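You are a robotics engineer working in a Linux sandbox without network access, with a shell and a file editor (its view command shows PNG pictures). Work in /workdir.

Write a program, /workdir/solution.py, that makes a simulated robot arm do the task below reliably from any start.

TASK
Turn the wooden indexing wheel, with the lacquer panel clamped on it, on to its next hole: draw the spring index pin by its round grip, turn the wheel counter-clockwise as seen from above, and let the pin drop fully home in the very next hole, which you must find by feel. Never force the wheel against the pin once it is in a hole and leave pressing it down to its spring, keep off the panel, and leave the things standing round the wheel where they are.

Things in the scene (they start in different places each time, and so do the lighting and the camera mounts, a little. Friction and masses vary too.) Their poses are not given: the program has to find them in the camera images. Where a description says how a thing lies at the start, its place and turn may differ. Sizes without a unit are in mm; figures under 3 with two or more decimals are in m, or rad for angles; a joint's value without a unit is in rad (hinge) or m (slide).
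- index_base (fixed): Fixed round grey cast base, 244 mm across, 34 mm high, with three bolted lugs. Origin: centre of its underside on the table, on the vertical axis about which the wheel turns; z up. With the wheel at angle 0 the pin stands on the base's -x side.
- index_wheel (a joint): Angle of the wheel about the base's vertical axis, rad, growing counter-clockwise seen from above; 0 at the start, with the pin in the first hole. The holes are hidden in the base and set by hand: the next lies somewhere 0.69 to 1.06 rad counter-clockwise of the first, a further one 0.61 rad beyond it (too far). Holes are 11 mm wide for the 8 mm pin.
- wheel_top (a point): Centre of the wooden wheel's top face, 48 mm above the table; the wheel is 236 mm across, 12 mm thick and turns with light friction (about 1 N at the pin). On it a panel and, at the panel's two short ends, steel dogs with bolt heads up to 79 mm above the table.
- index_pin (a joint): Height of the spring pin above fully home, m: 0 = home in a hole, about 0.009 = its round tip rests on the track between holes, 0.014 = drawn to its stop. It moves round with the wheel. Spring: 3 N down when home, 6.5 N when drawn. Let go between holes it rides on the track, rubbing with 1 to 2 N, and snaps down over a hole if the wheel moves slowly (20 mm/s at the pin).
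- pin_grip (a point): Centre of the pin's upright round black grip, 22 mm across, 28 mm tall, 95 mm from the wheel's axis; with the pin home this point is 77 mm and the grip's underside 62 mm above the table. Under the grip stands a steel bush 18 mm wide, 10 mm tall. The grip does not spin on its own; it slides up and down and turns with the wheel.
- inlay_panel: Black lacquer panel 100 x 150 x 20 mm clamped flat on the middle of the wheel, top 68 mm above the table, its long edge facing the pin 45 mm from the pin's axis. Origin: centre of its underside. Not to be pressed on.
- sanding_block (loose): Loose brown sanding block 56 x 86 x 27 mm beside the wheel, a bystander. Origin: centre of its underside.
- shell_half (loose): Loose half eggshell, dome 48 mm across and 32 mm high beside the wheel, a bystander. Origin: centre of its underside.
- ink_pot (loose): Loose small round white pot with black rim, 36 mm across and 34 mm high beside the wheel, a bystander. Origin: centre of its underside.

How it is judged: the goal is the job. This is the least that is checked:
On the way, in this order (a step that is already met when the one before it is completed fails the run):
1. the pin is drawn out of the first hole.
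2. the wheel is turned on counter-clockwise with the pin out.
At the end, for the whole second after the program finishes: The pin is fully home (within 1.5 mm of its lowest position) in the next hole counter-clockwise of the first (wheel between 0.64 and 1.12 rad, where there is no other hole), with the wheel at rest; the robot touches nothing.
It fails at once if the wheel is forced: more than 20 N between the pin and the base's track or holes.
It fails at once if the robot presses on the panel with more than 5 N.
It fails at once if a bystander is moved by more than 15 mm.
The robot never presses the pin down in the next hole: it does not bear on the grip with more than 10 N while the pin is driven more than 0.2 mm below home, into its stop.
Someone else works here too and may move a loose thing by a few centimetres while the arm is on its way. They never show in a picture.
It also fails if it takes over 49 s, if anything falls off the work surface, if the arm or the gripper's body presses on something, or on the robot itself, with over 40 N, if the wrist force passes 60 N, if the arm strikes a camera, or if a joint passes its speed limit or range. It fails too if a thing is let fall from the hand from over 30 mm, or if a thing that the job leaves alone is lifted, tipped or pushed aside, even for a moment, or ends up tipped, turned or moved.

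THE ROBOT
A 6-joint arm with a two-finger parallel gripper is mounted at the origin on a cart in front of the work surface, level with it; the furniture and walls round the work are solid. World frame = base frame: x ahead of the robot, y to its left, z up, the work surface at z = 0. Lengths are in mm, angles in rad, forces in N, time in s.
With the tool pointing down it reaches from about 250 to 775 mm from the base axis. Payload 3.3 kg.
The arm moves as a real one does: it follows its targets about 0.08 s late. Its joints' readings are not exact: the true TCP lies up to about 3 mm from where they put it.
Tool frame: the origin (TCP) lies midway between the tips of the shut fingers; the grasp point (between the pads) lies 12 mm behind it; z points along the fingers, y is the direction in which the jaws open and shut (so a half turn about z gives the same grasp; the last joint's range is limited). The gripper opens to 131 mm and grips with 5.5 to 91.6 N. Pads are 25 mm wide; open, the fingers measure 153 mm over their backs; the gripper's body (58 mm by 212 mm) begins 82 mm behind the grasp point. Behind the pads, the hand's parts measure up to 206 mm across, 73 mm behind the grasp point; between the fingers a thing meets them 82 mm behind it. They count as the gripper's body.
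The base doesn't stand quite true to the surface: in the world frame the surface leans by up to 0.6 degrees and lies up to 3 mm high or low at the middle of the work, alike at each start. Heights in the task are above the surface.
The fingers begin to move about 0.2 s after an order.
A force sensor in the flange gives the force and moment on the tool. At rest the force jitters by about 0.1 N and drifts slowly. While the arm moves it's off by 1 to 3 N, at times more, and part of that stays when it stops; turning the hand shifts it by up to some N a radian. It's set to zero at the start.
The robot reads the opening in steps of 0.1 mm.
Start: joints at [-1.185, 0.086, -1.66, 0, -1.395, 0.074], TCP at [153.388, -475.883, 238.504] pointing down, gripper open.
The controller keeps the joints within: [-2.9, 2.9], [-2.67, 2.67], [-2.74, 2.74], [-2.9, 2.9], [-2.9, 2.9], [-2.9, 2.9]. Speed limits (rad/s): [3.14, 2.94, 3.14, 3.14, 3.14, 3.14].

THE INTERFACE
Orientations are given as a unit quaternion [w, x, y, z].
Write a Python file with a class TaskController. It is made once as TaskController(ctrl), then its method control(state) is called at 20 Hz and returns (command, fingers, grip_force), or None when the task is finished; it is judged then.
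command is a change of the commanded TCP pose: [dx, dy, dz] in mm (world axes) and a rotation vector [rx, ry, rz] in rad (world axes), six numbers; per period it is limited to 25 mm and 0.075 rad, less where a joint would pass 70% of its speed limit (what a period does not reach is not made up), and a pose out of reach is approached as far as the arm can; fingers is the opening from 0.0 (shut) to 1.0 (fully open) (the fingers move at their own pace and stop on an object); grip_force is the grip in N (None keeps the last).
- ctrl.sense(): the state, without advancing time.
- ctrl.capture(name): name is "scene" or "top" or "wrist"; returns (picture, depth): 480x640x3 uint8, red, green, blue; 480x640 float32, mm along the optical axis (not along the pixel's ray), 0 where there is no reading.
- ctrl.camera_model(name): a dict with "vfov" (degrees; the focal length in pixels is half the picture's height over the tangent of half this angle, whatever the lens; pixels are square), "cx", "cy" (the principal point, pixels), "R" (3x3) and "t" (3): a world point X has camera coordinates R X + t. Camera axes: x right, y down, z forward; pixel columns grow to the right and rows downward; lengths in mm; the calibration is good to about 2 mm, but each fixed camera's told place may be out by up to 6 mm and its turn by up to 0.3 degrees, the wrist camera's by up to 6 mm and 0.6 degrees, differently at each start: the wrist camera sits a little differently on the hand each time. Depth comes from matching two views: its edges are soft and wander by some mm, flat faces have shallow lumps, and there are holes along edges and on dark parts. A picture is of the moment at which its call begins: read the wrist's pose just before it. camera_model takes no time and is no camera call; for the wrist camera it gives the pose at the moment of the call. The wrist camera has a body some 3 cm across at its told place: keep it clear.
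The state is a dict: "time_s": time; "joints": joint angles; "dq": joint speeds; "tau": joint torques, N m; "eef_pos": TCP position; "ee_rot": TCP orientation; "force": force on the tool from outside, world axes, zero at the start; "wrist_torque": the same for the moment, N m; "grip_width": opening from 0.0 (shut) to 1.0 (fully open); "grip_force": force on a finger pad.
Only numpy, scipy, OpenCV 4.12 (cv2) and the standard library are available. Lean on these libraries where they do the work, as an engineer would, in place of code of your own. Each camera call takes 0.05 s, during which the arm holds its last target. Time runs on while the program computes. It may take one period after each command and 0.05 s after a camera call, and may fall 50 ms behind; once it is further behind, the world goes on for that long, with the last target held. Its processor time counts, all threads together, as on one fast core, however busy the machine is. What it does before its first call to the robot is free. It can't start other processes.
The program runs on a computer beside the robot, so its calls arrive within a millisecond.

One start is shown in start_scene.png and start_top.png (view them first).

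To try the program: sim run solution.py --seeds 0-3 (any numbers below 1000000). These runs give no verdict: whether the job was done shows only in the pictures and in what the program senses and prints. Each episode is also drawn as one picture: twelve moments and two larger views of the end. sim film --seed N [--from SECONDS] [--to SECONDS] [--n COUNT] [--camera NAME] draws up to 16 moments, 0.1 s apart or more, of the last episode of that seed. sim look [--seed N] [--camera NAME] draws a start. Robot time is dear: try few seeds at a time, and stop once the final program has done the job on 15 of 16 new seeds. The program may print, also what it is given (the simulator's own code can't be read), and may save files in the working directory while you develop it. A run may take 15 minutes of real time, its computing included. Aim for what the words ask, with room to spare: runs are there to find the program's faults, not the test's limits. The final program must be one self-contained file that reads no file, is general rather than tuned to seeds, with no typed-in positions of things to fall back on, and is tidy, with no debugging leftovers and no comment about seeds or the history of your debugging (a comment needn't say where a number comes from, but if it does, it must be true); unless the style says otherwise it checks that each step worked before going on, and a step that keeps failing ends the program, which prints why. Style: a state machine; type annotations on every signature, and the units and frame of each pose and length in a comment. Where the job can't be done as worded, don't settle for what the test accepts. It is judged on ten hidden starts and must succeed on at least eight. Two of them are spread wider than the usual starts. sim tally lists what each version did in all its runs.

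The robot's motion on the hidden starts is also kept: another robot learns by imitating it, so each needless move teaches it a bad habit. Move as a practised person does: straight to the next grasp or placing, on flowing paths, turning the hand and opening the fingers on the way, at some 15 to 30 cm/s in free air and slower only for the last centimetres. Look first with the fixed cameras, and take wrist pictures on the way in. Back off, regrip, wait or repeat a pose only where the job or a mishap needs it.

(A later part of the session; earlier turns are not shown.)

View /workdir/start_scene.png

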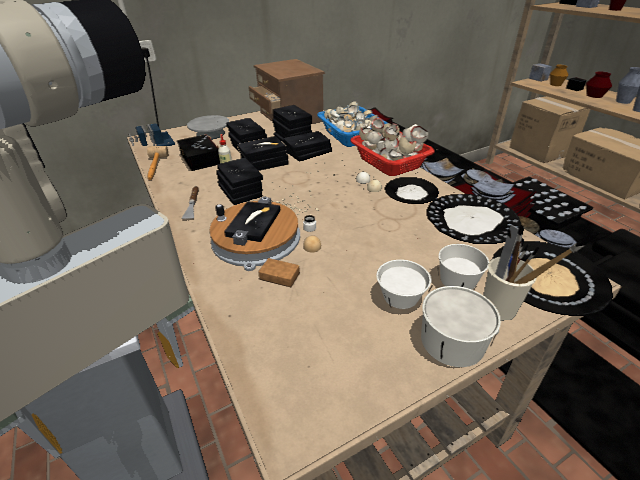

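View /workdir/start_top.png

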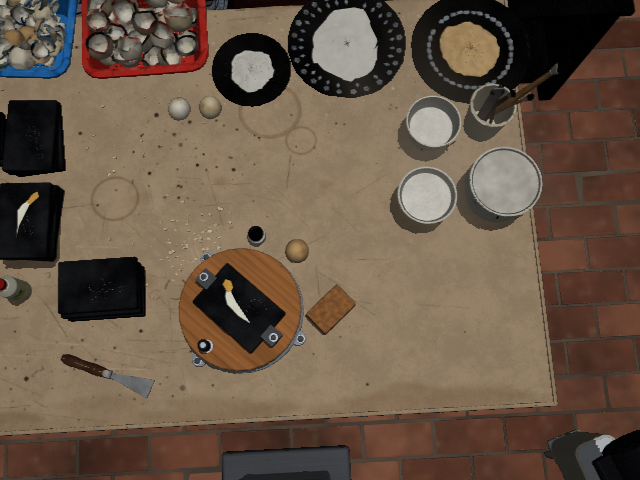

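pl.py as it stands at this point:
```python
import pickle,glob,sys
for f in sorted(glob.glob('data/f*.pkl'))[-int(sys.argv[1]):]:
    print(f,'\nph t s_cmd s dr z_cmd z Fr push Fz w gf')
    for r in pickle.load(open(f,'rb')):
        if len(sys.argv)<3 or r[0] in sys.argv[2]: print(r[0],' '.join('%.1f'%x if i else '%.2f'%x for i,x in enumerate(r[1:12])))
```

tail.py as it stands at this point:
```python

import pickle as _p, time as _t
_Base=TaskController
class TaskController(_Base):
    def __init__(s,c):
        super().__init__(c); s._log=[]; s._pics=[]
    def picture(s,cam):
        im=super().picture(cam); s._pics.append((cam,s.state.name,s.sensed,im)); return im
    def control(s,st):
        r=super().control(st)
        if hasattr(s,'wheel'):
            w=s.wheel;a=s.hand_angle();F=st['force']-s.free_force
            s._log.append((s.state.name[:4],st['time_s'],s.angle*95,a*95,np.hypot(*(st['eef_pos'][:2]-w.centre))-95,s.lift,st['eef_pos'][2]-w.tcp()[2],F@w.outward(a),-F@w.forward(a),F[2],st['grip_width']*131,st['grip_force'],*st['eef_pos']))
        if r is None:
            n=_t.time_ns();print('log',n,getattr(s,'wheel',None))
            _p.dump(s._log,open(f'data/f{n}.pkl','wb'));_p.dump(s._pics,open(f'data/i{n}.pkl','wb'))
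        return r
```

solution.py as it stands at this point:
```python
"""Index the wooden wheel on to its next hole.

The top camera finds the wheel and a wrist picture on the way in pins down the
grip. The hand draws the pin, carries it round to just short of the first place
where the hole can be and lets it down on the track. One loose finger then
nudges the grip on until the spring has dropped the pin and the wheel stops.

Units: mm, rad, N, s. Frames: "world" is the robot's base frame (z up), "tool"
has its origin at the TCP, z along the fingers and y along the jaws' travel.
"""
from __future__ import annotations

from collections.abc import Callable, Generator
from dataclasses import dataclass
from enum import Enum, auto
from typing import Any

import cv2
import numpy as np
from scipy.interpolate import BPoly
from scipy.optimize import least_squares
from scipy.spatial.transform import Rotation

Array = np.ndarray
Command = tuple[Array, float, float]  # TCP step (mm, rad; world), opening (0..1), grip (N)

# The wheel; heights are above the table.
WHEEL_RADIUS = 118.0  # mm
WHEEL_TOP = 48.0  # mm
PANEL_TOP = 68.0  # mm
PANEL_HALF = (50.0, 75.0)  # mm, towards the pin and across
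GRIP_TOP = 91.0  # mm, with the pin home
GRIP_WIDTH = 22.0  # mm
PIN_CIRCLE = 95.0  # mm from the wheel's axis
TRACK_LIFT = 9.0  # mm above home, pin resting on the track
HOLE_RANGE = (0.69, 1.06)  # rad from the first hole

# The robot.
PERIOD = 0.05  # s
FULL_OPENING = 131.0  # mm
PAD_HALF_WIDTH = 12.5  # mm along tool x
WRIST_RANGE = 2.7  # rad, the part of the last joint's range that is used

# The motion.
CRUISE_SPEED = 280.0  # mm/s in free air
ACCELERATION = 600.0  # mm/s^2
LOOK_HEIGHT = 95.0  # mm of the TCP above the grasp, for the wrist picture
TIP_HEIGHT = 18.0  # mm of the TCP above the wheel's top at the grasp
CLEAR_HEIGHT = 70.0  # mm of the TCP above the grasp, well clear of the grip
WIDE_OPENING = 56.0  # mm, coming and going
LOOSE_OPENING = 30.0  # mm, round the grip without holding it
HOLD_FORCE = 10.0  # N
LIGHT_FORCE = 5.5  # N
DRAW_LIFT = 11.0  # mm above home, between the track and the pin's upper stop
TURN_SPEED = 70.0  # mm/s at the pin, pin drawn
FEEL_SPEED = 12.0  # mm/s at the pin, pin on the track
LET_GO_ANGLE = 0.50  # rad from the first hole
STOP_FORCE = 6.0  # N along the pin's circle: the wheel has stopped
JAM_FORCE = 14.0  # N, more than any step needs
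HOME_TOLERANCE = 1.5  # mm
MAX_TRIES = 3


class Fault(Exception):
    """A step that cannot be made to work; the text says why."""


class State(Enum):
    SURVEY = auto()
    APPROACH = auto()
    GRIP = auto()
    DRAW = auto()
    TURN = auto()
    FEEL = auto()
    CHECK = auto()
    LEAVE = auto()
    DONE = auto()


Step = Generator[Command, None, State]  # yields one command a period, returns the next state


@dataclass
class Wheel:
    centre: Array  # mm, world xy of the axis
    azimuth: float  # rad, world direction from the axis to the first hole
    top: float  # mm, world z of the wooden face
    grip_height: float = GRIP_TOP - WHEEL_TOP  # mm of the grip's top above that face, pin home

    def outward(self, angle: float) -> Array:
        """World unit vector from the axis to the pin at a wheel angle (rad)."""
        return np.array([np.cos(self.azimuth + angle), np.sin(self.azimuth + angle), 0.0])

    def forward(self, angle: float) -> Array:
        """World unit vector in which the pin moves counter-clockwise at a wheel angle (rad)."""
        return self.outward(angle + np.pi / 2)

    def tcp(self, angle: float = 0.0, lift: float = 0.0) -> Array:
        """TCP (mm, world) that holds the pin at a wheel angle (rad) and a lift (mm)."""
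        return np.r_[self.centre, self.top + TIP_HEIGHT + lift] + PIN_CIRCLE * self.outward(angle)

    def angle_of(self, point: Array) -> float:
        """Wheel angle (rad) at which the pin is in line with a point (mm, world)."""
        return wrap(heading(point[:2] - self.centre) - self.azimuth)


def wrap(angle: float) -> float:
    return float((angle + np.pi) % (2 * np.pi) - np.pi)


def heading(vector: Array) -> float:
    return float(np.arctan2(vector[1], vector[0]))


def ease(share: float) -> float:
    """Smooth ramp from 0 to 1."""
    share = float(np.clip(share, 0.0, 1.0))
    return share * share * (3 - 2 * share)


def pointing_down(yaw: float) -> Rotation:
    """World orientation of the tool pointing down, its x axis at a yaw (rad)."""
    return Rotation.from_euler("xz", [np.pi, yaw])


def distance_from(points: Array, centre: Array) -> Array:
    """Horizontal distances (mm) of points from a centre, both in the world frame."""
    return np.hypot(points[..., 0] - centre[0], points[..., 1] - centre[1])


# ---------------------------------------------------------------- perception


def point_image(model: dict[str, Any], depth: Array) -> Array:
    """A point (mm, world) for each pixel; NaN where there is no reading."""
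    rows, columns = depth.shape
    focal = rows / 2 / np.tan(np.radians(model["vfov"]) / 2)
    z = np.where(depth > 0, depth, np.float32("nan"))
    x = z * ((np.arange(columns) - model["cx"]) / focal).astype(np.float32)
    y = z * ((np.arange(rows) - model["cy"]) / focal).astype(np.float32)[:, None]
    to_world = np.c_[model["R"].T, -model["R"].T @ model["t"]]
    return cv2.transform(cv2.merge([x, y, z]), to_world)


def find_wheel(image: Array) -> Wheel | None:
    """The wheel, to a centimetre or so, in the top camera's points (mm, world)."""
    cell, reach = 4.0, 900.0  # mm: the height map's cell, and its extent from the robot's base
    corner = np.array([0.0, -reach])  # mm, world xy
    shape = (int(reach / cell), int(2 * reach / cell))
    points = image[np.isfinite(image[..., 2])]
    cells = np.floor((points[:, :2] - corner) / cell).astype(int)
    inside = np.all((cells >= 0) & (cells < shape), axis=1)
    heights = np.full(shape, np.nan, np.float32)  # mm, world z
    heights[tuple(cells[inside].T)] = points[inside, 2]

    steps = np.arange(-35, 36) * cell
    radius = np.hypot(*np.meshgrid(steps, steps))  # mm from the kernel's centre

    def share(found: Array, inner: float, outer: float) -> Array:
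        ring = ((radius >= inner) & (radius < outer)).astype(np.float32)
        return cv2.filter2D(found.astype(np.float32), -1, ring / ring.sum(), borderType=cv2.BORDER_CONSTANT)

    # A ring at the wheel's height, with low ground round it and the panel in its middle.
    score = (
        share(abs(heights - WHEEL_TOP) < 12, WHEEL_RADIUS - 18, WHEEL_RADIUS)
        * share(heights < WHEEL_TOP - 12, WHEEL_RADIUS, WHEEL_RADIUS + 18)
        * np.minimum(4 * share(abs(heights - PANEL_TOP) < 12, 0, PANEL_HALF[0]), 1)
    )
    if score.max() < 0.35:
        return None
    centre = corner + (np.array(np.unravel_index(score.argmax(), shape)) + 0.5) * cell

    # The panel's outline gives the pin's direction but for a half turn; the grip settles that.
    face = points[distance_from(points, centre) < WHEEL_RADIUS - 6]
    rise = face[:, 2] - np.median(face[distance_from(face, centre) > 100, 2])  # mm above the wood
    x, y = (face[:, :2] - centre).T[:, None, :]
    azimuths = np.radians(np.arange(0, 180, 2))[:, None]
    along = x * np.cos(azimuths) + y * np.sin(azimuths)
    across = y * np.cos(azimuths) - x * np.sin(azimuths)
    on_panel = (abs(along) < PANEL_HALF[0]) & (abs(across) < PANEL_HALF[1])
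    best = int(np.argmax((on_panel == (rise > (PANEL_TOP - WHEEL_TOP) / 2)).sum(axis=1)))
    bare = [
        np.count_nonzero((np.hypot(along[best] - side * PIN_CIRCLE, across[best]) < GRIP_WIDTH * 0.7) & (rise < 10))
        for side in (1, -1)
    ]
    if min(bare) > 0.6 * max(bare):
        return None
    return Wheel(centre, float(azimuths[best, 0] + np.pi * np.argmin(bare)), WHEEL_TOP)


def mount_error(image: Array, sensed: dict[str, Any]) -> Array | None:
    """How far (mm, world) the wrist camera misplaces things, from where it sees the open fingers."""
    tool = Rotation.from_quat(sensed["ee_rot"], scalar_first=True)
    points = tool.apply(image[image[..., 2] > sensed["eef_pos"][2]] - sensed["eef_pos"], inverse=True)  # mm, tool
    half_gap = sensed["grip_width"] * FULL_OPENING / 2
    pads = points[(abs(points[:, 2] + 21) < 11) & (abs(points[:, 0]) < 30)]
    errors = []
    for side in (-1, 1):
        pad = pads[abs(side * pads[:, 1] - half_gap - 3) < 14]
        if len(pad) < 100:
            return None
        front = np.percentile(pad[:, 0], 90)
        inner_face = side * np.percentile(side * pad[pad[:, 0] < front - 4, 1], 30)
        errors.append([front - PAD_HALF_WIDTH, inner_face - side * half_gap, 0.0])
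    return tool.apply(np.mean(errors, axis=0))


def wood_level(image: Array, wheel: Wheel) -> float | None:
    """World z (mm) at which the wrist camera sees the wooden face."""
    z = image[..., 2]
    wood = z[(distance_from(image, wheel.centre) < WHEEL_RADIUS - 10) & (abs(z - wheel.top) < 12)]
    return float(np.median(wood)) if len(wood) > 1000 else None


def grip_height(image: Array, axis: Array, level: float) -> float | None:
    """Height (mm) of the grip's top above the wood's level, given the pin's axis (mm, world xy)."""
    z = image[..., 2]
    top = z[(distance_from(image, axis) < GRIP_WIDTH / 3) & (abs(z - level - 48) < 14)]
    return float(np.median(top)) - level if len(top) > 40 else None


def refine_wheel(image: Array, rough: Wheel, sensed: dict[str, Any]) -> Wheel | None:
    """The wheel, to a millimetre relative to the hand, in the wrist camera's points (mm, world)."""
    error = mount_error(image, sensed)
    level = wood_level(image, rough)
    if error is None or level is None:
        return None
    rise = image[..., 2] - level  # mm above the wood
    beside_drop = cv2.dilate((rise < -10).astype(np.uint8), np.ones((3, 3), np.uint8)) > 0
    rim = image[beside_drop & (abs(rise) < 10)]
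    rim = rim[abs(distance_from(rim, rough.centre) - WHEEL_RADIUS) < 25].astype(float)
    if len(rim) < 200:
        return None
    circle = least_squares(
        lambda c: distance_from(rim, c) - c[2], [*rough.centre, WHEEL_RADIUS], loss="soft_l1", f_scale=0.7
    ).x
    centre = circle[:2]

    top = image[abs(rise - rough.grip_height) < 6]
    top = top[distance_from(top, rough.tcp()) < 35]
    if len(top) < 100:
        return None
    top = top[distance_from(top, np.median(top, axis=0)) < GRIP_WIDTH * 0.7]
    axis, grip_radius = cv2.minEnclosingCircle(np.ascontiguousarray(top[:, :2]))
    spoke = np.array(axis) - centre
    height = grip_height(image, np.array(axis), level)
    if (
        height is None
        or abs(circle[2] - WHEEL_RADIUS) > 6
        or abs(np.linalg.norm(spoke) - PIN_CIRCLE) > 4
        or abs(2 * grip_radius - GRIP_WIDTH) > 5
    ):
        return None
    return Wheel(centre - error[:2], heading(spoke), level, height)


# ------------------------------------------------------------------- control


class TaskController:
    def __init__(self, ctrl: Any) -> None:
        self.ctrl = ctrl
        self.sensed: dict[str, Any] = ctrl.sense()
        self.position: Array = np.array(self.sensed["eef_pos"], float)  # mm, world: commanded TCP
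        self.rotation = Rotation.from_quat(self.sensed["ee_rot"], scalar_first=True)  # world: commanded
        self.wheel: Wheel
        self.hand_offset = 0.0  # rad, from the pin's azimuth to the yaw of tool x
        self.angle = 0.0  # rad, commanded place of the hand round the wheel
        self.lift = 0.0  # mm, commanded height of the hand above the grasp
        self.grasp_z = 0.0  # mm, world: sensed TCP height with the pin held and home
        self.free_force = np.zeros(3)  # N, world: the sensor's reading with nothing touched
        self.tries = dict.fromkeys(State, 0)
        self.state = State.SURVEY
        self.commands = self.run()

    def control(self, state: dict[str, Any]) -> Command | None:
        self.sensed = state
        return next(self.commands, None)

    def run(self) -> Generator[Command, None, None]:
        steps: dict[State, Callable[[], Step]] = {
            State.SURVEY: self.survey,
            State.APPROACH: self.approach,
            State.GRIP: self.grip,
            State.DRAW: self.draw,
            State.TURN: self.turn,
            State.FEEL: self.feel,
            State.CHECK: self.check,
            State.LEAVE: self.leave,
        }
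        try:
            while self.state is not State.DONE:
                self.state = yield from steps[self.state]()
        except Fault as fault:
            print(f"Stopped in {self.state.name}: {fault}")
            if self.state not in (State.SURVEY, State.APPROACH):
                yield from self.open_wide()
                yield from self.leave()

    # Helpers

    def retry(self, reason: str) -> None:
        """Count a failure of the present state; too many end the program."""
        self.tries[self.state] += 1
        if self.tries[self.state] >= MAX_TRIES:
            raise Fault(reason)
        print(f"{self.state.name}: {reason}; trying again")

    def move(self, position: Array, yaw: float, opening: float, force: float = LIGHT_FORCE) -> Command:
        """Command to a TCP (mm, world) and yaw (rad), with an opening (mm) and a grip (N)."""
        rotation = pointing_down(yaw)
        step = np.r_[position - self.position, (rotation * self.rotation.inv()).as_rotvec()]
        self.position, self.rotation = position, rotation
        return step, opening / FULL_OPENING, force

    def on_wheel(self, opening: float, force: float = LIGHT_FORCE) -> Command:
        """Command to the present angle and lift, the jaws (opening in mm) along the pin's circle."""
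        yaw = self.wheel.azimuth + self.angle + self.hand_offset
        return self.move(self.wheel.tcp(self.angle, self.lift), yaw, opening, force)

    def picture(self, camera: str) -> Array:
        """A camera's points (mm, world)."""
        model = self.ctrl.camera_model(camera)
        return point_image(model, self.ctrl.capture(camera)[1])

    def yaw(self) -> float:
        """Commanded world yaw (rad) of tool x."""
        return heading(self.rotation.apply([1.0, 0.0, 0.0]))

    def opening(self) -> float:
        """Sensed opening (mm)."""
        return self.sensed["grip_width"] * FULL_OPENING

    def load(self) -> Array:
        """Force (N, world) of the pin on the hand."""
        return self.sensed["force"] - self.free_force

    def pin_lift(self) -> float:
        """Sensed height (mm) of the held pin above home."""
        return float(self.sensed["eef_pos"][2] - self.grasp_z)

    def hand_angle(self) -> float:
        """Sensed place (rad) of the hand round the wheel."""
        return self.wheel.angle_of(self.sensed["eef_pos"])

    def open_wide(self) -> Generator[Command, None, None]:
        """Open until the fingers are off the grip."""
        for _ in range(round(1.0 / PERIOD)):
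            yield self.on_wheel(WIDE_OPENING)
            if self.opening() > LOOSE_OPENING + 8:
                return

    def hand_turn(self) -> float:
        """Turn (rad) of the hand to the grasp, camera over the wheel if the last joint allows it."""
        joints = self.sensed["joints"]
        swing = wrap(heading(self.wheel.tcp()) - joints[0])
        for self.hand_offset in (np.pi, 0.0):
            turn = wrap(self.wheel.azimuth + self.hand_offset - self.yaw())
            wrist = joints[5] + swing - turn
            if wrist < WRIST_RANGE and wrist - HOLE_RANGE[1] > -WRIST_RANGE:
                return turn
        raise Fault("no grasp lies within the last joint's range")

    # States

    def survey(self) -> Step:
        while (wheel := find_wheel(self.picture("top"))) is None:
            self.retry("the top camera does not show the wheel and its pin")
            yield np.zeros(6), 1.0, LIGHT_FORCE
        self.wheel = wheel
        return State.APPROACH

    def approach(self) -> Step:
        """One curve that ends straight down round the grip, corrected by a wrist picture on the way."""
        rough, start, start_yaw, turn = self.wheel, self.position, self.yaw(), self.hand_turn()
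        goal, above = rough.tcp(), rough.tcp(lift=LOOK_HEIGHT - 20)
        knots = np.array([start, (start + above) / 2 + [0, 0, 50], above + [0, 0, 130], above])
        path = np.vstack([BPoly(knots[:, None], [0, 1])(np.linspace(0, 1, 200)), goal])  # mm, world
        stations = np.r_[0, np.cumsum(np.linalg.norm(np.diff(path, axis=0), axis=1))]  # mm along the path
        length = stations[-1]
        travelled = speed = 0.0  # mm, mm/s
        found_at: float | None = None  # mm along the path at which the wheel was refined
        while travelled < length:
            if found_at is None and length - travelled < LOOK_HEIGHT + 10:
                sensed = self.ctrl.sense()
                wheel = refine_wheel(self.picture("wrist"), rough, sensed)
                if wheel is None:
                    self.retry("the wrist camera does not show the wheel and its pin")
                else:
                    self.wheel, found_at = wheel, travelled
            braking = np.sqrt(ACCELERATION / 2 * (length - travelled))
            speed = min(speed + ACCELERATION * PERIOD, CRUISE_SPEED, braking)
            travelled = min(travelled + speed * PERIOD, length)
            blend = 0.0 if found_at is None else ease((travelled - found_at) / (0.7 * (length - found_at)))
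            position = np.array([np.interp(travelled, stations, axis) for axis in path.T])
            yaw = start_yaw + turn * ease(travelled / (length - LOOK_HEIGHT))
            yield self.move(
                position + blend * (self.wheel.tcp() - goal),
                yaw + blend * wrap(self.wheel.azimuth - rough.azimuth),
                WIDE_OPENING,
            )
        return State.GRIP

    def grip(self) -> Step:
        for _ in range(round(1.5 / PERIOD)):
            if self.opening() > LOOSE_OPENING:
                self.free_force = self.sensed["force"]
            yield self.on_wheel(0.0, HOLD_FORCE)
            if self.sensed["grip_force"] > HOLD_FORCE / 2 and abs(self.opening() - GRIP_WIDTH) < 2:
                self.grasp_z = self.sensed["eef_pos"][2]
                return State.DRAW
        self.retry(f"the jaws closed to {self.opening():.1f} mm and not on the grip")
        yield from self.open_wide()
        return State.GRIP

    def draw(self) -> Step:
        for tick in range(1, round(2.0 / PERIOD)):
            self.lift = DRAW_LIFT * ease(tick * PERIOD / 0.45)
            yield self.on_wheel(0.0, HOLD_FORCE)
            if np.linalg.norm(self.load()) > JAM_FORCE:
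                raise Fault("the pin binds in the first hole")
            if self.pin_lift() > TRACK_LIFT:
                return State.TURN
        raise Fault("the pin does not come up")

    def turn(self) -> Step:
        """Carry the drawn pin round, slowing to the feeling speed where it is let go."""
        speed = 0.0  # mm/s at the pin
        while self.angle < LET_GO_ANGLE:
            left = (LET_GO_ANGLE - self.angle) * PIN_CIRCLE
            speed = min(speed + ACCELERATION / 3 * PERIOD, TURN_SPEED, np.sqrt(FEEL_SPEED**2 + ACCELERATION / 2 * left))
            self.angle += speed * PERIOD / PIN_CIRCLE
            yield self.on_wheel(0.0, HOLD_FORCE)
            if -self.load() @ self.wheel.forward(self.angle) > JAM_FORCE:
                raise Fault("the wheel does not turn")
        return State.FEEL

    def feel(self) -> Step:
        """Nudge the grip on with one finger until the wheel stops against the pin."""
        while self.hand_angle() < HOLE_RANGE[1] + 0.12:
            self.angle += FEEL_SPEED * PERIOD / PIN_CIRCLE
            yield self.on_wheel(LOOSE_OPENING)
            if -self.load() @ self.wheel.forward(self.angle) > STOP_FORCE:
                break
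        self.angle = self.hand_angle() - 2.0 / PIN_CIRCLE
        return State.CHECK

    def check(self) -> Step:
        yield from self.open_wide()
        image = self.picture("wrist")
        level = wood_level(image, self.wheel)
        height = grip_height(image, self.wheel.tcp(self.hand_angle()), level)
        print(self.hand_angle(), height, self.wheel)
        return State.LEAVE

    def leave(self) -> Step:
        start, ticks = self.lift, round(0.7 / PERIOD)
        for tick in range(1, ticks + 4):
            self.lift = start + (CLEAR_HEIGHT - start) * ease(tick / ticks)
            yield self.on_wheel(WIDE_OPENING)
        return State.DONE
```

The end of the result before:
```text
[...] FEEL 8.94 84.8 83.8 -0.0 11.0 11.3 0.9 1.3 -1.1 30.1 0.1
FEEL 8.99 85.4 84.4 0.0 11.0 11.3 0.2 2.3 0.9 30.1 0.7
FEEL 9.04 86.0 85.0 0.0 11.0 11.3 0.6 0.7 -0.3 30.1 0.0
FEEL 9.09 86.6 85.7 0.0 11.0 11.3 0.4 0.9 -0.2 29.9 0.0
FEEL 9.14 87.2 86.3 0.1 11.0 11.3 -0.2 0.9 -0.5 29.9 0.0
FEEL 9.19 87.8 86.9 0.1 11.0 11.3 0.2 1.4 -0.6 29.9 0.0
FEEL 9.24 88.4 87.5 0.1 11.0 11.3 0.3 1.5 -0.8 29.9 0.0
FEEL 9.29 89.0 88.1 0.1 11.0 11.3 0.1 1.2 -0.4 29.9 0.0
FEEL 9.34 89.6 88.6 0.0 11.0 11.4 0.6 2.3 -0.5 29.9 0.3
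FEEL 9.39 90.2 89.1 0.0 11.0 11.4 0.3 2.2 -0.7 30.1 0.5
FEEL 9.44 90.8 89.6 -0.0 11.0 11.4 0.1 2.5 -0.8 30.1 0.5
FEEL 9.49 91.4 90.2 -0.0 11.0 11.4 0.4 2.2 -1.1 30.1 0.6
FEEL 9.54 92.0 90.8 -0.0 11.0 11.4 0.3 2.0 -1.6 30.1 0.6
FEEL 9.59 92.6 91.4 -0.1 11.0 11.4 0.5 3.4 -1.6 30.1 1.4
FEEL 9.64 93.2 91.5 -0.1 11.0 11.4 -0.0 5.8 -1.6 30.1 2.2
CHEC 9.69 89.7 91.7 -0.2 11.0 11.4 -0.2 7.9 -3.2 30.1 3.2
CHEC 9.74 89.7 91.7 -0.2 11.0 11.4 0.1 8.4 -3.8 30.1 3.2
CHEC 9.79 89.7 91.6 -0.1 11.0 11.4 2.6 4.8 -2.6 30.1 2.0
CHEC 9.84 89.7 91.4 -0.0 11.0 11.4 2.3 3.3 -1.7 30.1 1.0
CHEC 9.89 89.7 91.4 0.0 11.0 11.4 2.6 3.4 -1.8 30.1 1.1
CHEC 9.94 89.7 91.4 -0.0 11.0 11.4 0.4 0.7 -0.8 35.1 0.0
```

```bash
cd /workdir; cat > cap.py <<'E'
import solution as S,pickle,glob,numpy as np,cv2
np.set_printoptions(precision=2,suppress=True)
rows=[]
for f in sorted(glob.glob('data/w*.pkl')):
    c,a,out,log=pickle.load(open(f,'rb'));row=[]
    for st,m,im,d in out:
        I=S.point_image(m,d);w=S.refine_wheel(I,S.Wheel(c,a,48),st);e=S.mount_error(I,st)
        p=np.r_[w.tcp()[:2]+e[:2],w.top+w.grip_height];q=m['R']@p+m['t'];fo=240/np.tan(np.radians(m['vfov'])/2)
        uv=q[:2]/q[2]*fo+[m['cx'],m['cy']];g=cv2.cvtColor(im,cv2.COLOR_RGB2GRAY)
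        v,u=np.mgrid[:480,:640];k=np.hypot(u-uv[0],v-uv[1])<8.5*fo/q[2]
        th,_=cv2.threshold(g[k],0,255,cv2.THRESH_OTSU);b=k&(g>th)
        n,l,stt,cen=cv2.connectedComponentsWithStats(b.astype('u1'));i=1+stt[1:,4].argmax()
        eye=-m['R'].T@m['t'];ray=m['R'].T@np.r_[(cen[i]-[m['cx'],m['cy']])/fo,1];P=eye+ray*(p[2]-eye[2])/ray[2]
        print(p[:2]-e[:2],P[:2]-e[:2],'d %.1f'%(2*np.sqrt(stt[i,4]/np.pi)*q[2]/fo),'R %.1f'%np.linalg.norm(P[:2]-e[:2]-w.centre),th,g[b].mean().round(),g[k&~b].mean().round())
        x,y=uv.astype(int);row.append(cv2.resize(im[y-35:y+35,x-35:x+35,::-1],None,fx=4,fy=4,interpolation=0))
    rows.append(np.vstack(row));print()
cv2.imwrite('a.png',np.hstack(rows))
E
python3 cap.py
```

View /workdir/a.png

View /workdir/pics/film_14_2.png

```text
[567.9   34.47] [568.18  34.21] d 10.8 R 94.8 51.0 88.0 17.0
[567.86  34.37] [567.87  34.01] d 10.7 R 94.6 55.0 93.0 18.0
[567.9   33.64] [567.87  34.  ] d 10.7 R 95.3 60.0 102.0 21.0

[535.82  -2.69] [535.92  -2.17] d 10.8 R 95.0 52.0 85.0 21.0
[536.13  -2.44] [535.84  -2.39] d 10.7 R 95.3 57.0 93.0 24.0
[536.06  -2.1 ] [535.89  -2.62] d 10.7 R 95.1 63.0 101.0 26.0

[424.61 -40.94] [423.56 -41.17] d 10.7 R 96.0 60.0 91.0 32.0
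[424.31 -41.08] [423.6  -41.59] d 10.7 R 95.9 63.0 98.0 30.0
[424.18 -41.09] [423.75 -41.58] d 10.7 R 95.6 65.0 105.0 28.0

[523.03 -14.68] [522.79 -14.08] d 10.8 R 95.6 118.0 179.0 58.0
[522.69 -15.22] [522.71 -14.34] d 10.8 R 95.9 123.0 189.0 62.0
[522.91 -14.78] [522.79 -14.48] d 10.7 R 95.3 138.0 207.0 72.0
```

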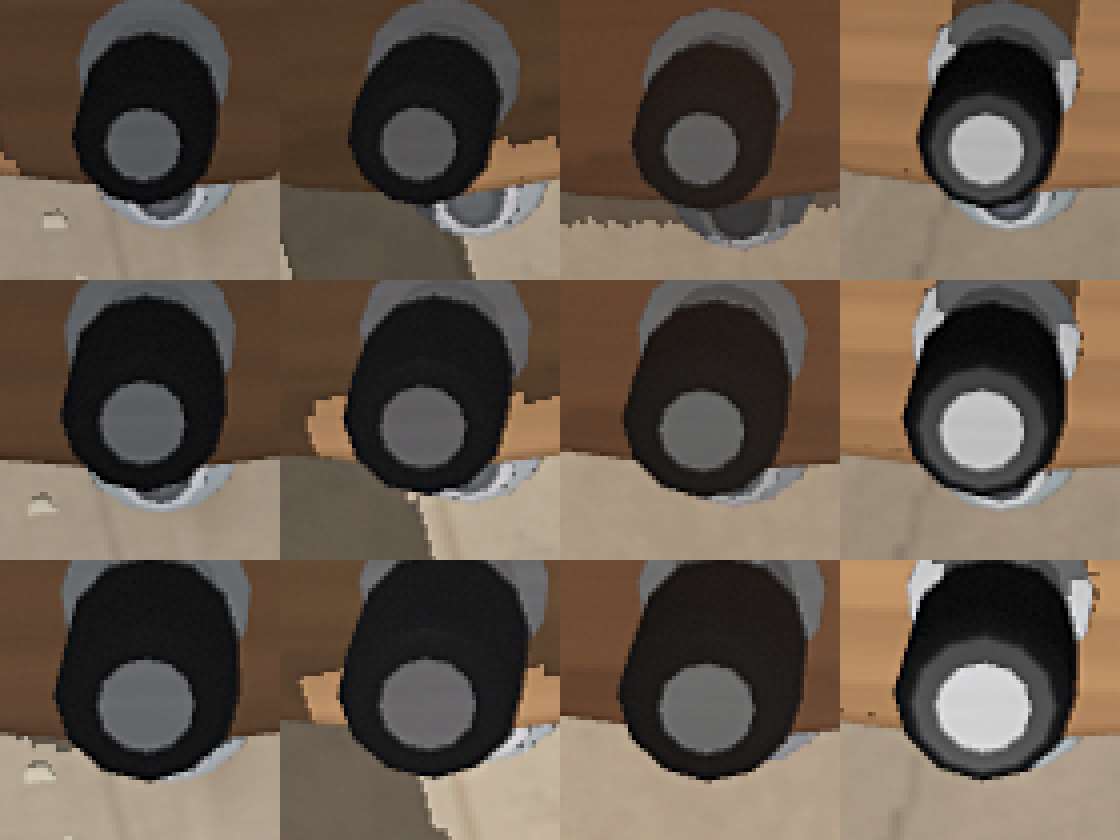

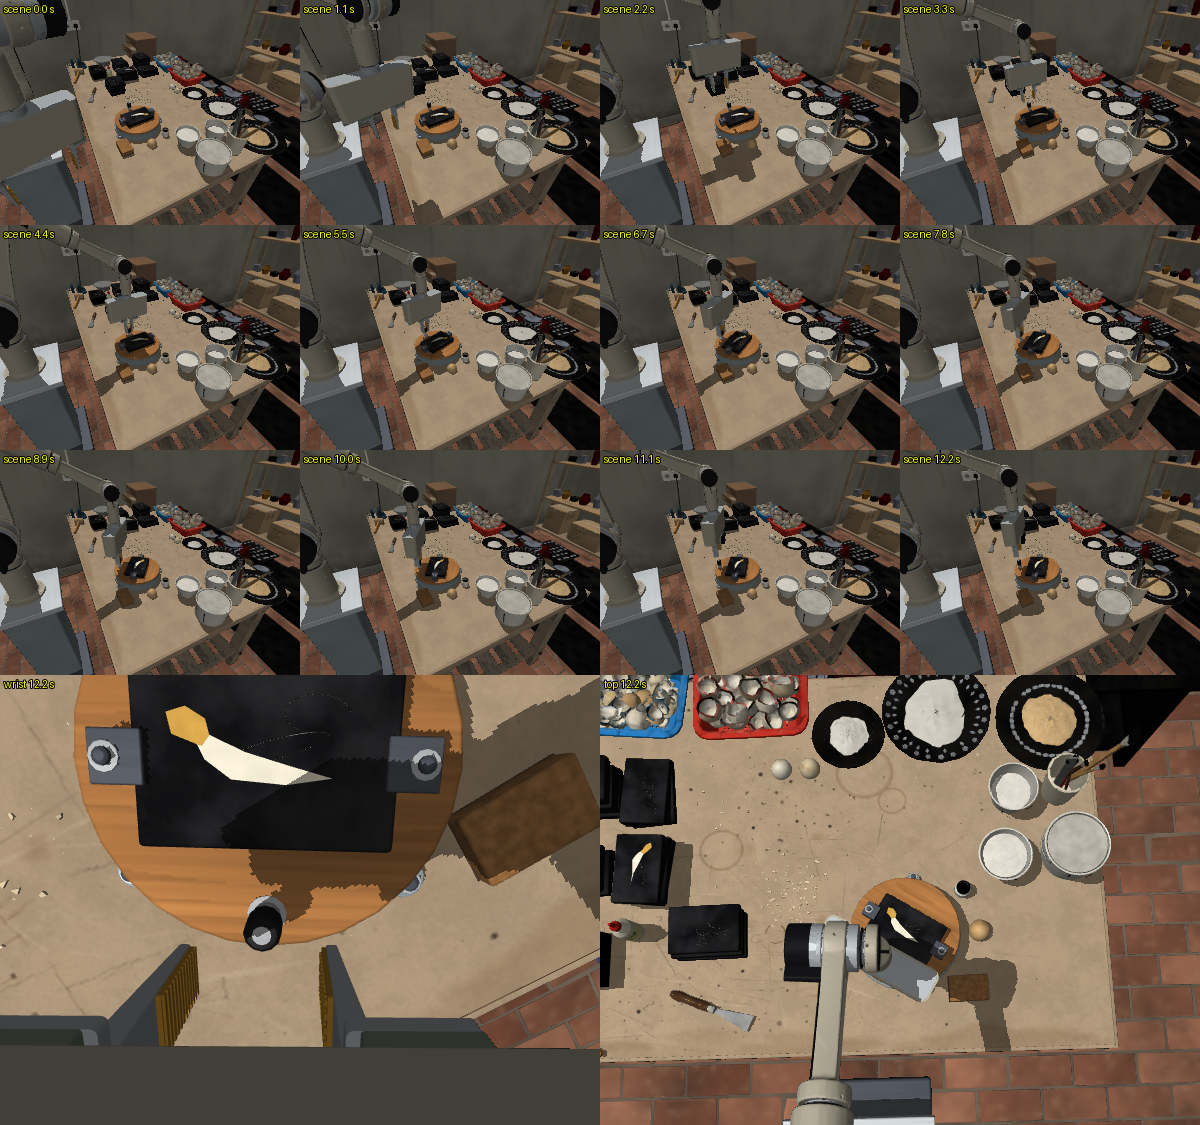

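```bash
cd /workdir; cat > ed.py <<'E'
s=open('solution.py').read()
def rep(a,b):
    global s
    assert s.count(a)==1,a
    s=s.replace(a,b)
def between(a,b,new):
    global s
    i=s.index(a);j=s.index(b,i) if b else len(s)
    s=s[:i]+new+s[j:]
rep("a wrist picture on the way in pins down the\ngrip. The hand","wrist pictures on the way in locate the\ngrip. The hand")
rep("""nudges the grip on until the spring has dropped the pin and the wheel stops.
""","""nudges the grip on until it feels the spring snap the pin into the hole, and a
last wrist picture confirms that the pin is home.
""")
rep("GRIP_WIDTH = 22.0  # mm\n","GRIP_WIDTH = 22.0  # mm\nCAP_WIDTH = 10.7  # mm, the bright disc on top of the grip\n")
rep("TRACK_LIFT = 9.0  # mm above home, pin resting on the track\n","TRACK_LIFT = 9.0  # mm above home, pin resting on the track\nHOLE_WIDTH = 11.0  # mm\n")
between("LOOK_HEIGHT =","TIP_HEIGHT","DROP_HEIGHT = 75.0  # mm of the TCP above the grasp, from where it goes straight down\nLOOK_DISTANCES = (110.0, 45.0)  # mm of path left, for the wrist pictures\n")
between("HOLD_FORCE =","class Fault",'''DRAW_LIFT = 11.0  # mm above home, between the track and the pin's upper stop
MAX_LIFT = 15.0  # mm commanded, allowing for the play in the arm
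TURN_SPEED = 70.0  # mm/s at the pin, pin drawn
FEEL_SPEED = 12.0  # mm/s at the pin, pin on the track
LET_GO_ANGLE = 0.50  # rad from the first hole

# Forces and checks.
HOLD_FORCE = 9.0  # N of grip on the drawn pin
LIGHT_FORCE = 5.5  # N of grip otherwise
PAD_TOUCH = 0.2  # N of pad force: the finger is on the grip
PAD_STOP = 3.3  # N of pad force, about half the push: the wheel has stopped
WRIST_STOP = 9.0  # N along the pin's circle: the same, felt at the wrist
SLACK_PERIODS = 3  # periods without touch: the grip has run ahead of the finger
HOME_TOLERANCE = 1.5  # mm
MAX_TRIES = 3


''')
rep("    CHECK = auto()\n","    EASE_OFF = auto()\n    CHECK = auto()\n")
rep("    DRAW = auto()\n","    REGRIP = auto()\n    DRAW = auto()\n")
between("def point_image","def find_wheel",'''class Picture:
    """One camera call: brightness and a world point for each pixel."""

    def __init__(self, model: dict[str, Any], colour: Array, depth: Array) -> None:
        rows, columns = depth.shape
        self.grey = cv2.cvtColor(colour, cv2.COLOR_RGB2GRAY)
        self.eye: Array = -model["R"].T @ model["t"]  # mm, world
        focal = rows / 2 / np.tan(np.radians(model["vfov"]) / 2)  # pixels
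        x, y = np.meshgrid((np.arange(columns) - model["cx"]) / focal, (np.arange(rows) - model["cy"]) / focal)
        self.rays: Array = cv2.transform(cv2.merge([x, y]).astype(np.float32), model["R"].T)  # world, per mm of depth
        depth = np.where(depth > 0, depth, np.float32("nan"))
        self.points: Array = self.eye.astype(np.float32) + self.rays * depth[..., None]  # mm, world; NaN if unread

    def on_plane(self, z: float) -> Array:
        """Where (mm, world) each pixel's ray meets the level plane at a world z (mm)."""
        return self.eye.astype(np.float32) + self.rays * (np.float32(z - self.eye[2]) / self.rays[..., 2:])


''')
between("def refine_wheel","    error = mount_error",'''def cap_centre(picture: Picture, axis: Array, z: float) -> Array:
    """The pin's axis (mm, world xy) made exact by the grip's cap at a world z (mm), if that shows whole."""
    plane = picture.on_plane(z)
    near = distance_from(plane, axis) < GRIP_WIDTH * 0.38
    bright = cv2.threshold(picture.grey[near], 0, 1, cv2.THRESH_OTSU)[1].ravel() > 0
    cap = plane[near][bright, :2]
    if len(cap) < 50:
        return axis
    widths = 4 * np.sqrt(np.linalg.eigvalsh(np.cov(cap.T)))  # mm, of a disc with the same spread
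    return cap.mean(axis=0, dtype=float) if np.all(abs(widths - CAP_WIDTH) < 0.6) else axis


def refine_wheel(picture: Picture, rough: Wheel, sensed: dict[str, Any]) -> Wheel | None:
    """The wheel, to within a millimetre relative to the hand, from a wrist picture."""
    image = picture.points
''')
rep('loss="soft_l1", f_scale=0.7','loss="cauchy", f_scale=1.5')
between("    axis, grip_radius =","# ------------------------------------------------------------------- control",'''    outline_centre, outline_radius = cv2.minEnclosingCircle(np.ascontiguousarray(top[:, :2]))
    height = grip_height(image, np.array(outline_centre), level)
    if height is None or abs(2 * outline_radius - GRIP_WIDTH) > 5:
        return None
    axis = cap_centre(picture, np.array(outline_centre), level + height)
    spoke = axis - centre
    length = np.linalg.norm(spoke)
    if abs(circle[2] - WHEEL_RADIUS) > 6 or abs(length - PIN_CIRCLE) > 4:
        return None
    return Wheel(axis - spoke * PIN_CIRCLE / length - error[:2], heading(spoke), level, height)


''')
rep("abs(z - level - 48) < 14)]","abs(z - level - (GRIP_TOP - WHEEL_TOP) - TRACK_LIFT / 2) < 14)]")
rep("""    top = z[(distance_from(image, axis) < GRIP_WIDTH / 3) & (abs(z - level - (GRIP_TOP - WHEEL_TOP) - TRACK_LIFT / 2) < 14)]
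""","""    lift = z - level - (GRIP_TOP - WHEEL_TOP)  # mm above where the top is with the pin home
    top = z[(distance_from(image, axis) < GRIP_WIDTH / 3) & (lift > -8) & (lift < MAX_LIFT)]
""")
rep("            State.DRAW: self.draw,\n","            State.REGRIP: self.regrip,\n            State.DRAW: self.draw,\n")
rep("            State.CHECK: self.check,\n","            State.EASE_OFF: self.ease_off,\n            State.CHECK: self.check,\n")
rep("        self.grasp_z =" " 0.0","        self.hold_force = HOLD_FORCE  # N\n        self.grasp_z = 0.0")
between("    def picture","    def yaw",'''    def picture(self, camera: str) -> Picture:
        model = self.ctrl.camera_model(camera)
        return Picture(model, *self.ctrl.capture(camera))

''')
between("    def load","    def pin_lift",'''    def load(self) -> Array:
        """Force (N, world) of the pin on the hand."""
        return self.sensed["force"] - self.free_force

    def push(self) -> float:
        """Force (N) with which the hand pushes the pin counter-clockwise."""
        return float(-self.load() @ self.wheel.forward(self.angle))

''')
between("    def hand_turn",None,'''    def choose_hand_offset(self) -> float:
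        """Yaw (rad) of tool x from the pin's azimuth: camera over the wheel if the last joint allows."""
        joints = self.sensed["joints"]
        swing = wrap(heading(self.wheel.tcp()) - joints[0])
        for offset in (np.pi, 0.0):
            wrist = joints[5] + swing - wrap(self.wheel.azimuth + offset - self.yaw())
            if wrist < WRIST_RANGE and wrist - HOLE_RANGE[1] > -WRIST_RANGE:
                return offset
        raise Fault("no grasp lies within the last joint's range")

    def look(self) -> bool:
        """Refine the wheel with a wrist picture; False if the picture does not show it."""
        sensed = self.ctrl.sense()
        wheel = refine_wheel(self.picture("wrist"), self.wheel, sensed)
        if wheel is not None:
            self.wheel = wheel
        return wheel is not None

    # States

    def survey(self) -> Step:
        while (wheel := find_wheel(self.picture("top").points)) is None:
            self.retry("the top camera does not show the wheel and its pin")
            yield np.zeros(6), 1.0, LIGHT_FORCE
        self.wheel = wheel
        self.hand_offset = self.choose_hand_offset()
        return State.APPROACH

    def approach(self) -> Step:
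        """One curve that ends straight down round the grip, corrected by wrist pictures on the way."""
        rough, start, start_yaw = self.wheel, self.position, self.yaw()
        turn = wrap(rough.azimuth + self.hand_offset - start_yaw)
        goal, above = rough.tcp(), rough.tcp(lift=DROP_HEIGHT)  # mm, world
        knots = np.array([start, (start + above) / 2 + [0, 0, 40], above + [0, 0, 110], above])
        path = np.vstack([BPoly(knots[:, None], [0, 1])(np.linspace(0, 1, 200)), goal])  # mm, world
        stations = np.r_[0, np.cumsum(np.linalg.norm(np.diff(path, axis=0), axis=1))]  # mm along the path
        length = left = stations[-1]  # mm
        speed = 0.0  # mm/s
        shift, twist = np.zeros(3), 0.0  # mm (world) and rad: the correction made so far
        looks = list(LOOK_DISTANCES)
        while left > 0:
            if looks and left < looks[0]:
                if self.look() or self.wheel is not rough:
                    looks.pop(0)
                else:
                    self.retry("the wrist camera does not show the wheel and its pin")
            speed = min(speed + ACCELERATION * PERIOD, CRUISE_SPEED, np.sqrt(ACCELERATION / 2 * left))
            step = min(speed * PERIOD, left)
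            share = min(2 * step / left, 1.0)
            left -= step
            shift = shift + share * (self.wheel.tcp() - goal - shift)
            twist += share * (wrap(self.wheel.azimuth - rough.azimuth) - twist)
            position = np.array([np.interp(length - left, stations, axis) for axis in path.T])
            yaw = start_yaw + turn * ease((length - left) / (length - DROP_HEIGHT))
            # The fingers answer late, so they are told to shut just before the hand arrives.
            yield self.move(position + shift, yaw + twist, WIDE_OPENING if left > 2 else 0.0, self.hold_force)
        return State.GRIP

    def grip(self) -> Step:
        for _ in range(round(1.5 / PERIOD)):
            if self.opening() > LOOSE_OPENING:
                self.free_force = self.sensed["force"]
            yield self.on_wheel(0.0, self.hold_force)
            if self.sensed["grip_force"] > self.hold_force / 2 and abs(self.opening() - GRIP_WIDTH) < 2:
                self.grasp_z = self.sensed["eef_pos"][2]
                return State.DRAW
        self.retry(f"the jaws closed to {self.opening():.1f} mm and not on the grip")
        return State.REGRIP

    def regrip(self) -> Step:
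        """Let go, return to the grasp at the first hole and prepare to hold harder."""
        self.angle = self.hand_angle()
        yield from self.open_wide()
        self.look()
        angle, lift, ticks = self.angle, self.lift, round(0.4 / PERIOD)
        for tick in range(1, ticks + 1):
            self.angle, self.lift = np.array([angle, lift]) * (1 - ease(tick / ticks))
            yield self.on_wheel(WIDE_OPENING)
        self.hold_force += 4.0
        return State.GRIP

    def draw(self) -> Step:
        """Raise the pin until its sensed height clears the track, yielding to the hole's walls."""
        for tick in range(1, round(1.5 / PERIOD)):
            if self.lift < DRAW_LIFT:
                self.lift = DRAW_LIFT * ease(tick * PERIOD / 0.45)
            else:
                self.lift = min(self.lift + 8.0 * PERIOD, MAX_LIFT)
            excess = self.push() - np.clip(self.push(), -2.0, 2.0)  # N
            self.angle -= 0.05 * excess / PIN_CIRCLE
            yield self.on_wheel(0.0, self.hold_force)
            if self.pin_lift() > TRACK_LIFT + 0.2:
                return State.TURN
        self.retry("the pin does not come up")
        return State.REGRIP

    def turn(self) -> Step:
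        """Carry the drawn pin round, slowing to the feeling speed where it is let go."""
        speed = 0.0  # mm/s at the pin
        while self.angle < LET_GO_ANGLE:
            left = (LET_GO_ANGLE - self.angle) * PIN_CIRCLE  # mm
            braking = np.sqrt(FEEL_SPEED**2 + ACCELERATION / 2 * left)
            speed = min(speed + ACCELERATION / 4 * PERIOD, TURN_SPEED, braking)
            self.angle += speed * PERIOD / PIN_CIRCLE
            # The arm's height wanders as its joints reverse, so the sensed height is fed back.
            wanted = DRAW_LIFT + 0.6 * (DRAW_LIFT + 0.5 - self.pin_lift())
            self.lift += 0.4 * (wanted - self.lift)
            yield self.on_wheel(0.0, self.hold_force)
            if self.push() > WRIST_STOP:
                self.retry("the wheel does not turn freely")
                if self.hand_angle() * PIN_CIRCLE < HOLE_WIDTH / 2:
                    return State.REGRIP
                self.angle = self.hand_angle()
                break
        return State.FEEL

    def feel(self) -> Step:
        """Nudge the grip on with one finger. Dropping into the hole, the pin pulls the grip away from it."""
        touched = slack = 0  # periods in all with the finger on the grip, and in a row without
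        while self.angle < HOLE_RANGE[1] + 0.14:
            self.angle += FEEL_SPEED * PERIOD / PIN_CIRCLE
            yield self.on_wheel(LOOSE_OPENING)
            if self.opening() < GRIP_WIDTH + 2:
                if self.angle > HOLE_RANGE[0] - HOLE_WIDTH / 2 / PIN_CIRCLE:
                    raise Fault("the fingers do not let go of the grip")
                continue
            pad = self.sensed["grip_force"]
            if pad > PAD_STOP or self.push() > WRIST_STOP:
                return State.EASE_OFF
            touched, slack = (touched + 1, 0) if pad > PAD_TOUCH else (touched, slack + 1)
            if touched and slack >= SLACK_PERIODS and self.angle > HOLE_RANGE[0] - 0.05:
                return State.CHECK
        raise Fault("no hole was felt where the next one should be")

    def ease_off(self) -> Step:
        """The wheel has stopped against the finger: take the load off at once."""
        self.angle = self.hand_angle() - 2.5 / PIN_CIRCLE
        for _ in range(round(0.5 / PERIOD)):
            yield self.on_wheel(LOOSE_OPENING)
            if self.sensed["grip_force"] < PAD_TOUCH:
                break
        if self.tries[self.state]:
            self.retry("the wheel stops, but the pin is not seen to be home")
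        else:
            self.tries[self.state] += 1
        return State.CHECK

    def check(self) -> Step:
        """Compare the grip's height with the one it had in the first hole."""
        while True:
            image = self.picture("wrist").points
            level = wood_level(image, self.wheel)
            height = None if level is None else grip_height(image, self.wheel.tcp(self.hand_angle()), level)
            if height is not None:
                break
            self.retry("the wrist camera does not show the grip")
            yield self.on_wheel(LOOSE_OPENING)
        lift = height - self.wheel.grip_height  # mm above home
        if lift > HOME_TOLERANCE:
            return State.FEEL
        print(f"The pin is home ({lift:+.1f} mm) about {self.hand_angle():.2f} rad on")
        return State.LEAVE

    def leave(self) -> Step:
        """Open and rise clear of the grip."""
        self.angle = min(self.angle, self.hand_angle())
        start, ticks = self.lift, round(0.7 / PERIOD)
        for tick in range(1, ticks + 3):
            self.lift = start + (CLEAR_HEIGHT - start) * ease(tick / ticks)
            yield self.on_wheel(WIDE_OPENING)
        return State.DONE
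''')
rep('''        if self.tries[self.state]:
            self.retry("the wheel stops, but the pin is not seen to be home")
        else:
            self.tries[self.state] += 1
        return State.CHECK
''','''        self.blocked = True
        return State.CHECK
''')
rep('''        if lift > HOME_TOLERANCE:
''','''        if lift > HOME_TOLERANCE:
            if self.blocked:
                self.retry(f"the wheel stops with the pin {lift:.1f} mm above home")
            self.blocked = False
''')
rep("        self.tries = dict","        self.blocked = False  # the last feel ended on a stop and not on a snap\n        self.tries = dict")
open('solution.py','w').write(s)
E
python3 ed.py
sed -i 's/s._pics.append((cam,s.state.name,s.sensed,im))/s._pics.append((cam,s.state.name,s.sensed,im.points,im.grey))/' tail.py
cat >> tail.py <<'E'
    def look(s):
        r=super().look(); print('look',r,s.wheel.tcp().round(2),round(s.wheel.azimuth,3),round(s.wheel.grip_height,1)); return r
_cc=cap_centre
def cap_centre(p,a,z):
    r=_cc(p,a,z); print('cap',(r-a).round(2),end=' '); return r
E
cat > sm.py <<'E'
import pickle,glob,sys,numpy as np
for f in sorted(glob.glob('data/f*.pkl'))[-int(sys.argv[1]):]:
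    L=pickle.load(open(f,'rb'));ph=np.array([r[0] for r in L]);A=np.array([r[1:] for r in L])
    seq=[(ph[i],A[i,0]) for i in range(len(ph)) if i==0 or ph[i]!=ph[i-1]]
    print(f[-10:-4],' '.join('%s@%.1f'%x for x in seq),'maxgap %.2f'%np.diff(A[:,0]).max())
    d=A[ph=='DRAW'];t=A[ph=='TURN'];fe=A[np.isin(ph,['FEEL','EASE','LEAV'])&(A[:,9]>25)]
    if len(t)and len(fe):
        z0=d[0,5];m=t[t[:,2]>2.5]
        print('    draw push %.1f..%.1f Fr %.1f | turn z %.1f..%.1f push %.1f Fr %.1f Fz %.1f..%.1f | feel pad med %.1f max %.1f push max %.1f'%(d[:,7].min(),d[:,7].max(),abs(d[:,6]).max(),m[:,5].min()-z0,m[:,5].max()-z0,t[:,7].max(),abs(t[:,6]).max(),t[:,8].min(),t[:,8].max(),np.median(fe[fe[:,10]>.2,10]),fe[:,10].max(),fe[:,7].max()))
E
cat solution.py tail.py > dev.py; sim run dev.py --seeds 0-5 | grep -v drawn; python3 sm.py 6
```

```text
seed 0: ran (13.3 s, 0.1 s of it while the program computed)
  peaks (forces smoothed over 0.04 s; joint_speed as a share of its limit): {'wrist_N': 9.34, 'joint_speed': 0.31}
  printed:
    cap [0. 0.] look True [568.    33.77  69.23] 1.356 42.5
    cap [0.15 0.08] look True [567.72  33.93  69.21] 1.353 42.2
    The pin is home (-0.5 mm) about 1.05 rad on
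    log 1799217532157244249 Wheel(centre=array([547.18081124, -58.82897535]), azimuth=1.3529234113706632, top=51.20793151855469, grip_height=42.226165771484375)
seed 1: ran (11.21 s, 0.26 s of it while the program computed)
  peaks (forces smoothed over 0.04 s; joint_speed as a share of its limit): {'wrist_N': 10.27, 'joint_speed': 0.27}
  printed:
    cap [-1.28 -0.26] look True [423.62 -41.25  66.54] -2.54 42.1
    cap [-0.24 -0.53] look True [423.69 -41.79  66.63] -2.544 42.3
    The pin is home (-0.6 mm) about 0.87 rad on
    log 1799217529116778586 Wheel(centre=array([502.20194348,  11.70000003]), azimuth=-2.5435163524253, top=48.62657165527344, grip_height=42.254608154296875)
seed 2: ran (11.29 s, 0.24 s of it while the program computed)
  peaks (forces smoothed over 0.04 s; joint_speed as a share of its limit): {'wrist_N': 7.98, 'joint_speed': 0.26}
  printed:
    cap [0. 0.] look True [522.5  -14.54  64.18] 1.641 42.7
    cap [-0.2   0.85] look True [522.71 -14.54  64.62] 1.638 42.5
    The pin is home (-0.5 mm) about 0.92 rad on
    log 1799217530960222814 Wheel(centre=array([ 529.06082889, -109.32939229]), azimuth=1.6377226473089526, top=46.61909484863281, grip_height=42.5009765625)
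seed 3: ran (9.97 s, 0.12 s of it while the program computed)
  peaks (forces smoothed over 0.04 s; joint_speed as a share of its limit): {'wrist_N': 9.44, 'joint_speed': 0.28}
  printed:
    cap [-0.12 -0.13] look True [535.96  -2.04  69.55] 2.925 42.5
    cap [-0.44 -0.58] look True [535.67  -2.67  69.6 ] 2.923 42.3
    The pin is home (+1.5 mm) about 0.74 rad on
    log 1799217527276686596 Wheel(centre=array([628.41596784, -23.24176226]), azimuth=2.923287437248126, top=51.59674835205078, grip_height=42.283172607421875)
seed 4: ran (11.29 s, 0.09 s of it while the program computed)
  peaks (forces smoothed over 0.04 s; joint_speed as a share of its limit): {'wrist_N': 8.31, 'joint_speed': 0.26}
  printed:
    cap [-0.08  0.51] look True [481.54 107.86  61.47] 2.107 42.5
    cap [-0.23  0.4 ] look True [481.7  107.42  61.58] 2.106 42.4
    The pin is home (-0.1 mm) about 0.92 rad on
    log 1799217542535686210 Wheel(centre=array([530.14261488,  25.69587671]), azimuth=2.1058794104916823, top=43.578155517578125, grip_height=42.41539001464844)
seed 5: ran (9.6 s)
  peaks (forces smoothed over 0.04 s; joint_speed as a share of its limit): {'wrist_N': 8.12, 'joint_speed': 0.26}
  printed:
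    cap [-0.7   0.67] look True [590.    20.48  65.54] 2.179 42.2
    cap [0.2  0.36] look True [589.84  20.23  65.37] 2.178 42.2
    The pin is home (-0.2 mm) about 0.71 rad on
    log 1799217541844468598 Wheel(centre=array([644.07906186, -57.76342355]), azimuth=2.1784436487630345, top=47.36640167236328, grip_height=42.167213439941406)
6 run
686596 APPR@0.0 GRIP@3.9 DRAW@4.1 TURN@4.9 FEEL@5.9 LEAV@7.8 DONE@8.7 maxgap 0.22
    draw push -0.2..1.3 Fr 7.4 | turn z 9.9..11.2 push 1.2 Fr 7.6 Fz -7.0..-5.2 | feel pad med 0.9 max 2.2 push max 4.6
778586 APPR@0.0 GRIP@3.7 DRAW@4.0 TURN@4.7 FEEL@5.7 EASE@8.9 LEAV@9.1 DONE@9.9 maxgap 0.36
    draw push -2.7..0.4 Fr 6.5 | turn z 10.6..11.4 push 1.4 Fr 5.7 Fz -8.0..-5.8 | feel pad med 0.9 max 3.7 push max 11.0
222814 APPR@0.0 GRIP@4.0 DRAW@4.2 TURN@4.7 FEEL@5.8 LEAV@9.1 DONE@10.0 maxgap 0.34
    draw push -0.8..4.1 Fr 1.0 | turn z 12.0..12.9 push 1.7 Fr 2.6 Fz -8.3..-6.4 | feel pad med 1.1 max 2.3 push max 5.6
244249 APPR@0.0 GRIP@4.0 DRAW@4.3 TURN@5.1 FEEL@6.2 EASE@10.7 LEAV@11.2 DONE@12.0 maxgap 0.20
    draw push -0.7..1.8 Fr 8.0 | turn z 10.6..11.0 push 1.8 Fr 6.6 Fz -7.8..-5.4 | feel pad med 1.5 max 4.3 push max 6.3
468598 APPR@0.0 GRIP@4.0 DRAW@4.2 TURN@4.8 FEEL@5.8 LEAV@7.5 DONE@8.3 maxgap 0.10
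    draw push -0.1..2.8 Fr 3.8 | turn z 12.1..12.8 push 2.2 Fr 5.9 Fz -8.7..-6.2 | feel pad med 1.8 max 2.9 push max 5.5
686210 APPR@0.0 GRIP@4.0 DRAW@4.3 TURN@4.8 FEEL@5.8 LEAV@9.1 DONE@10.0 maxgap 0.19
    draw push -0.8..3.2 Fr 2.7 | turn z 12.0..12.8 push 2.9 Fr 5.6 Fz -8.4..-5.6 | feel pad med 1.1 max 2.1 push max 4.7
```

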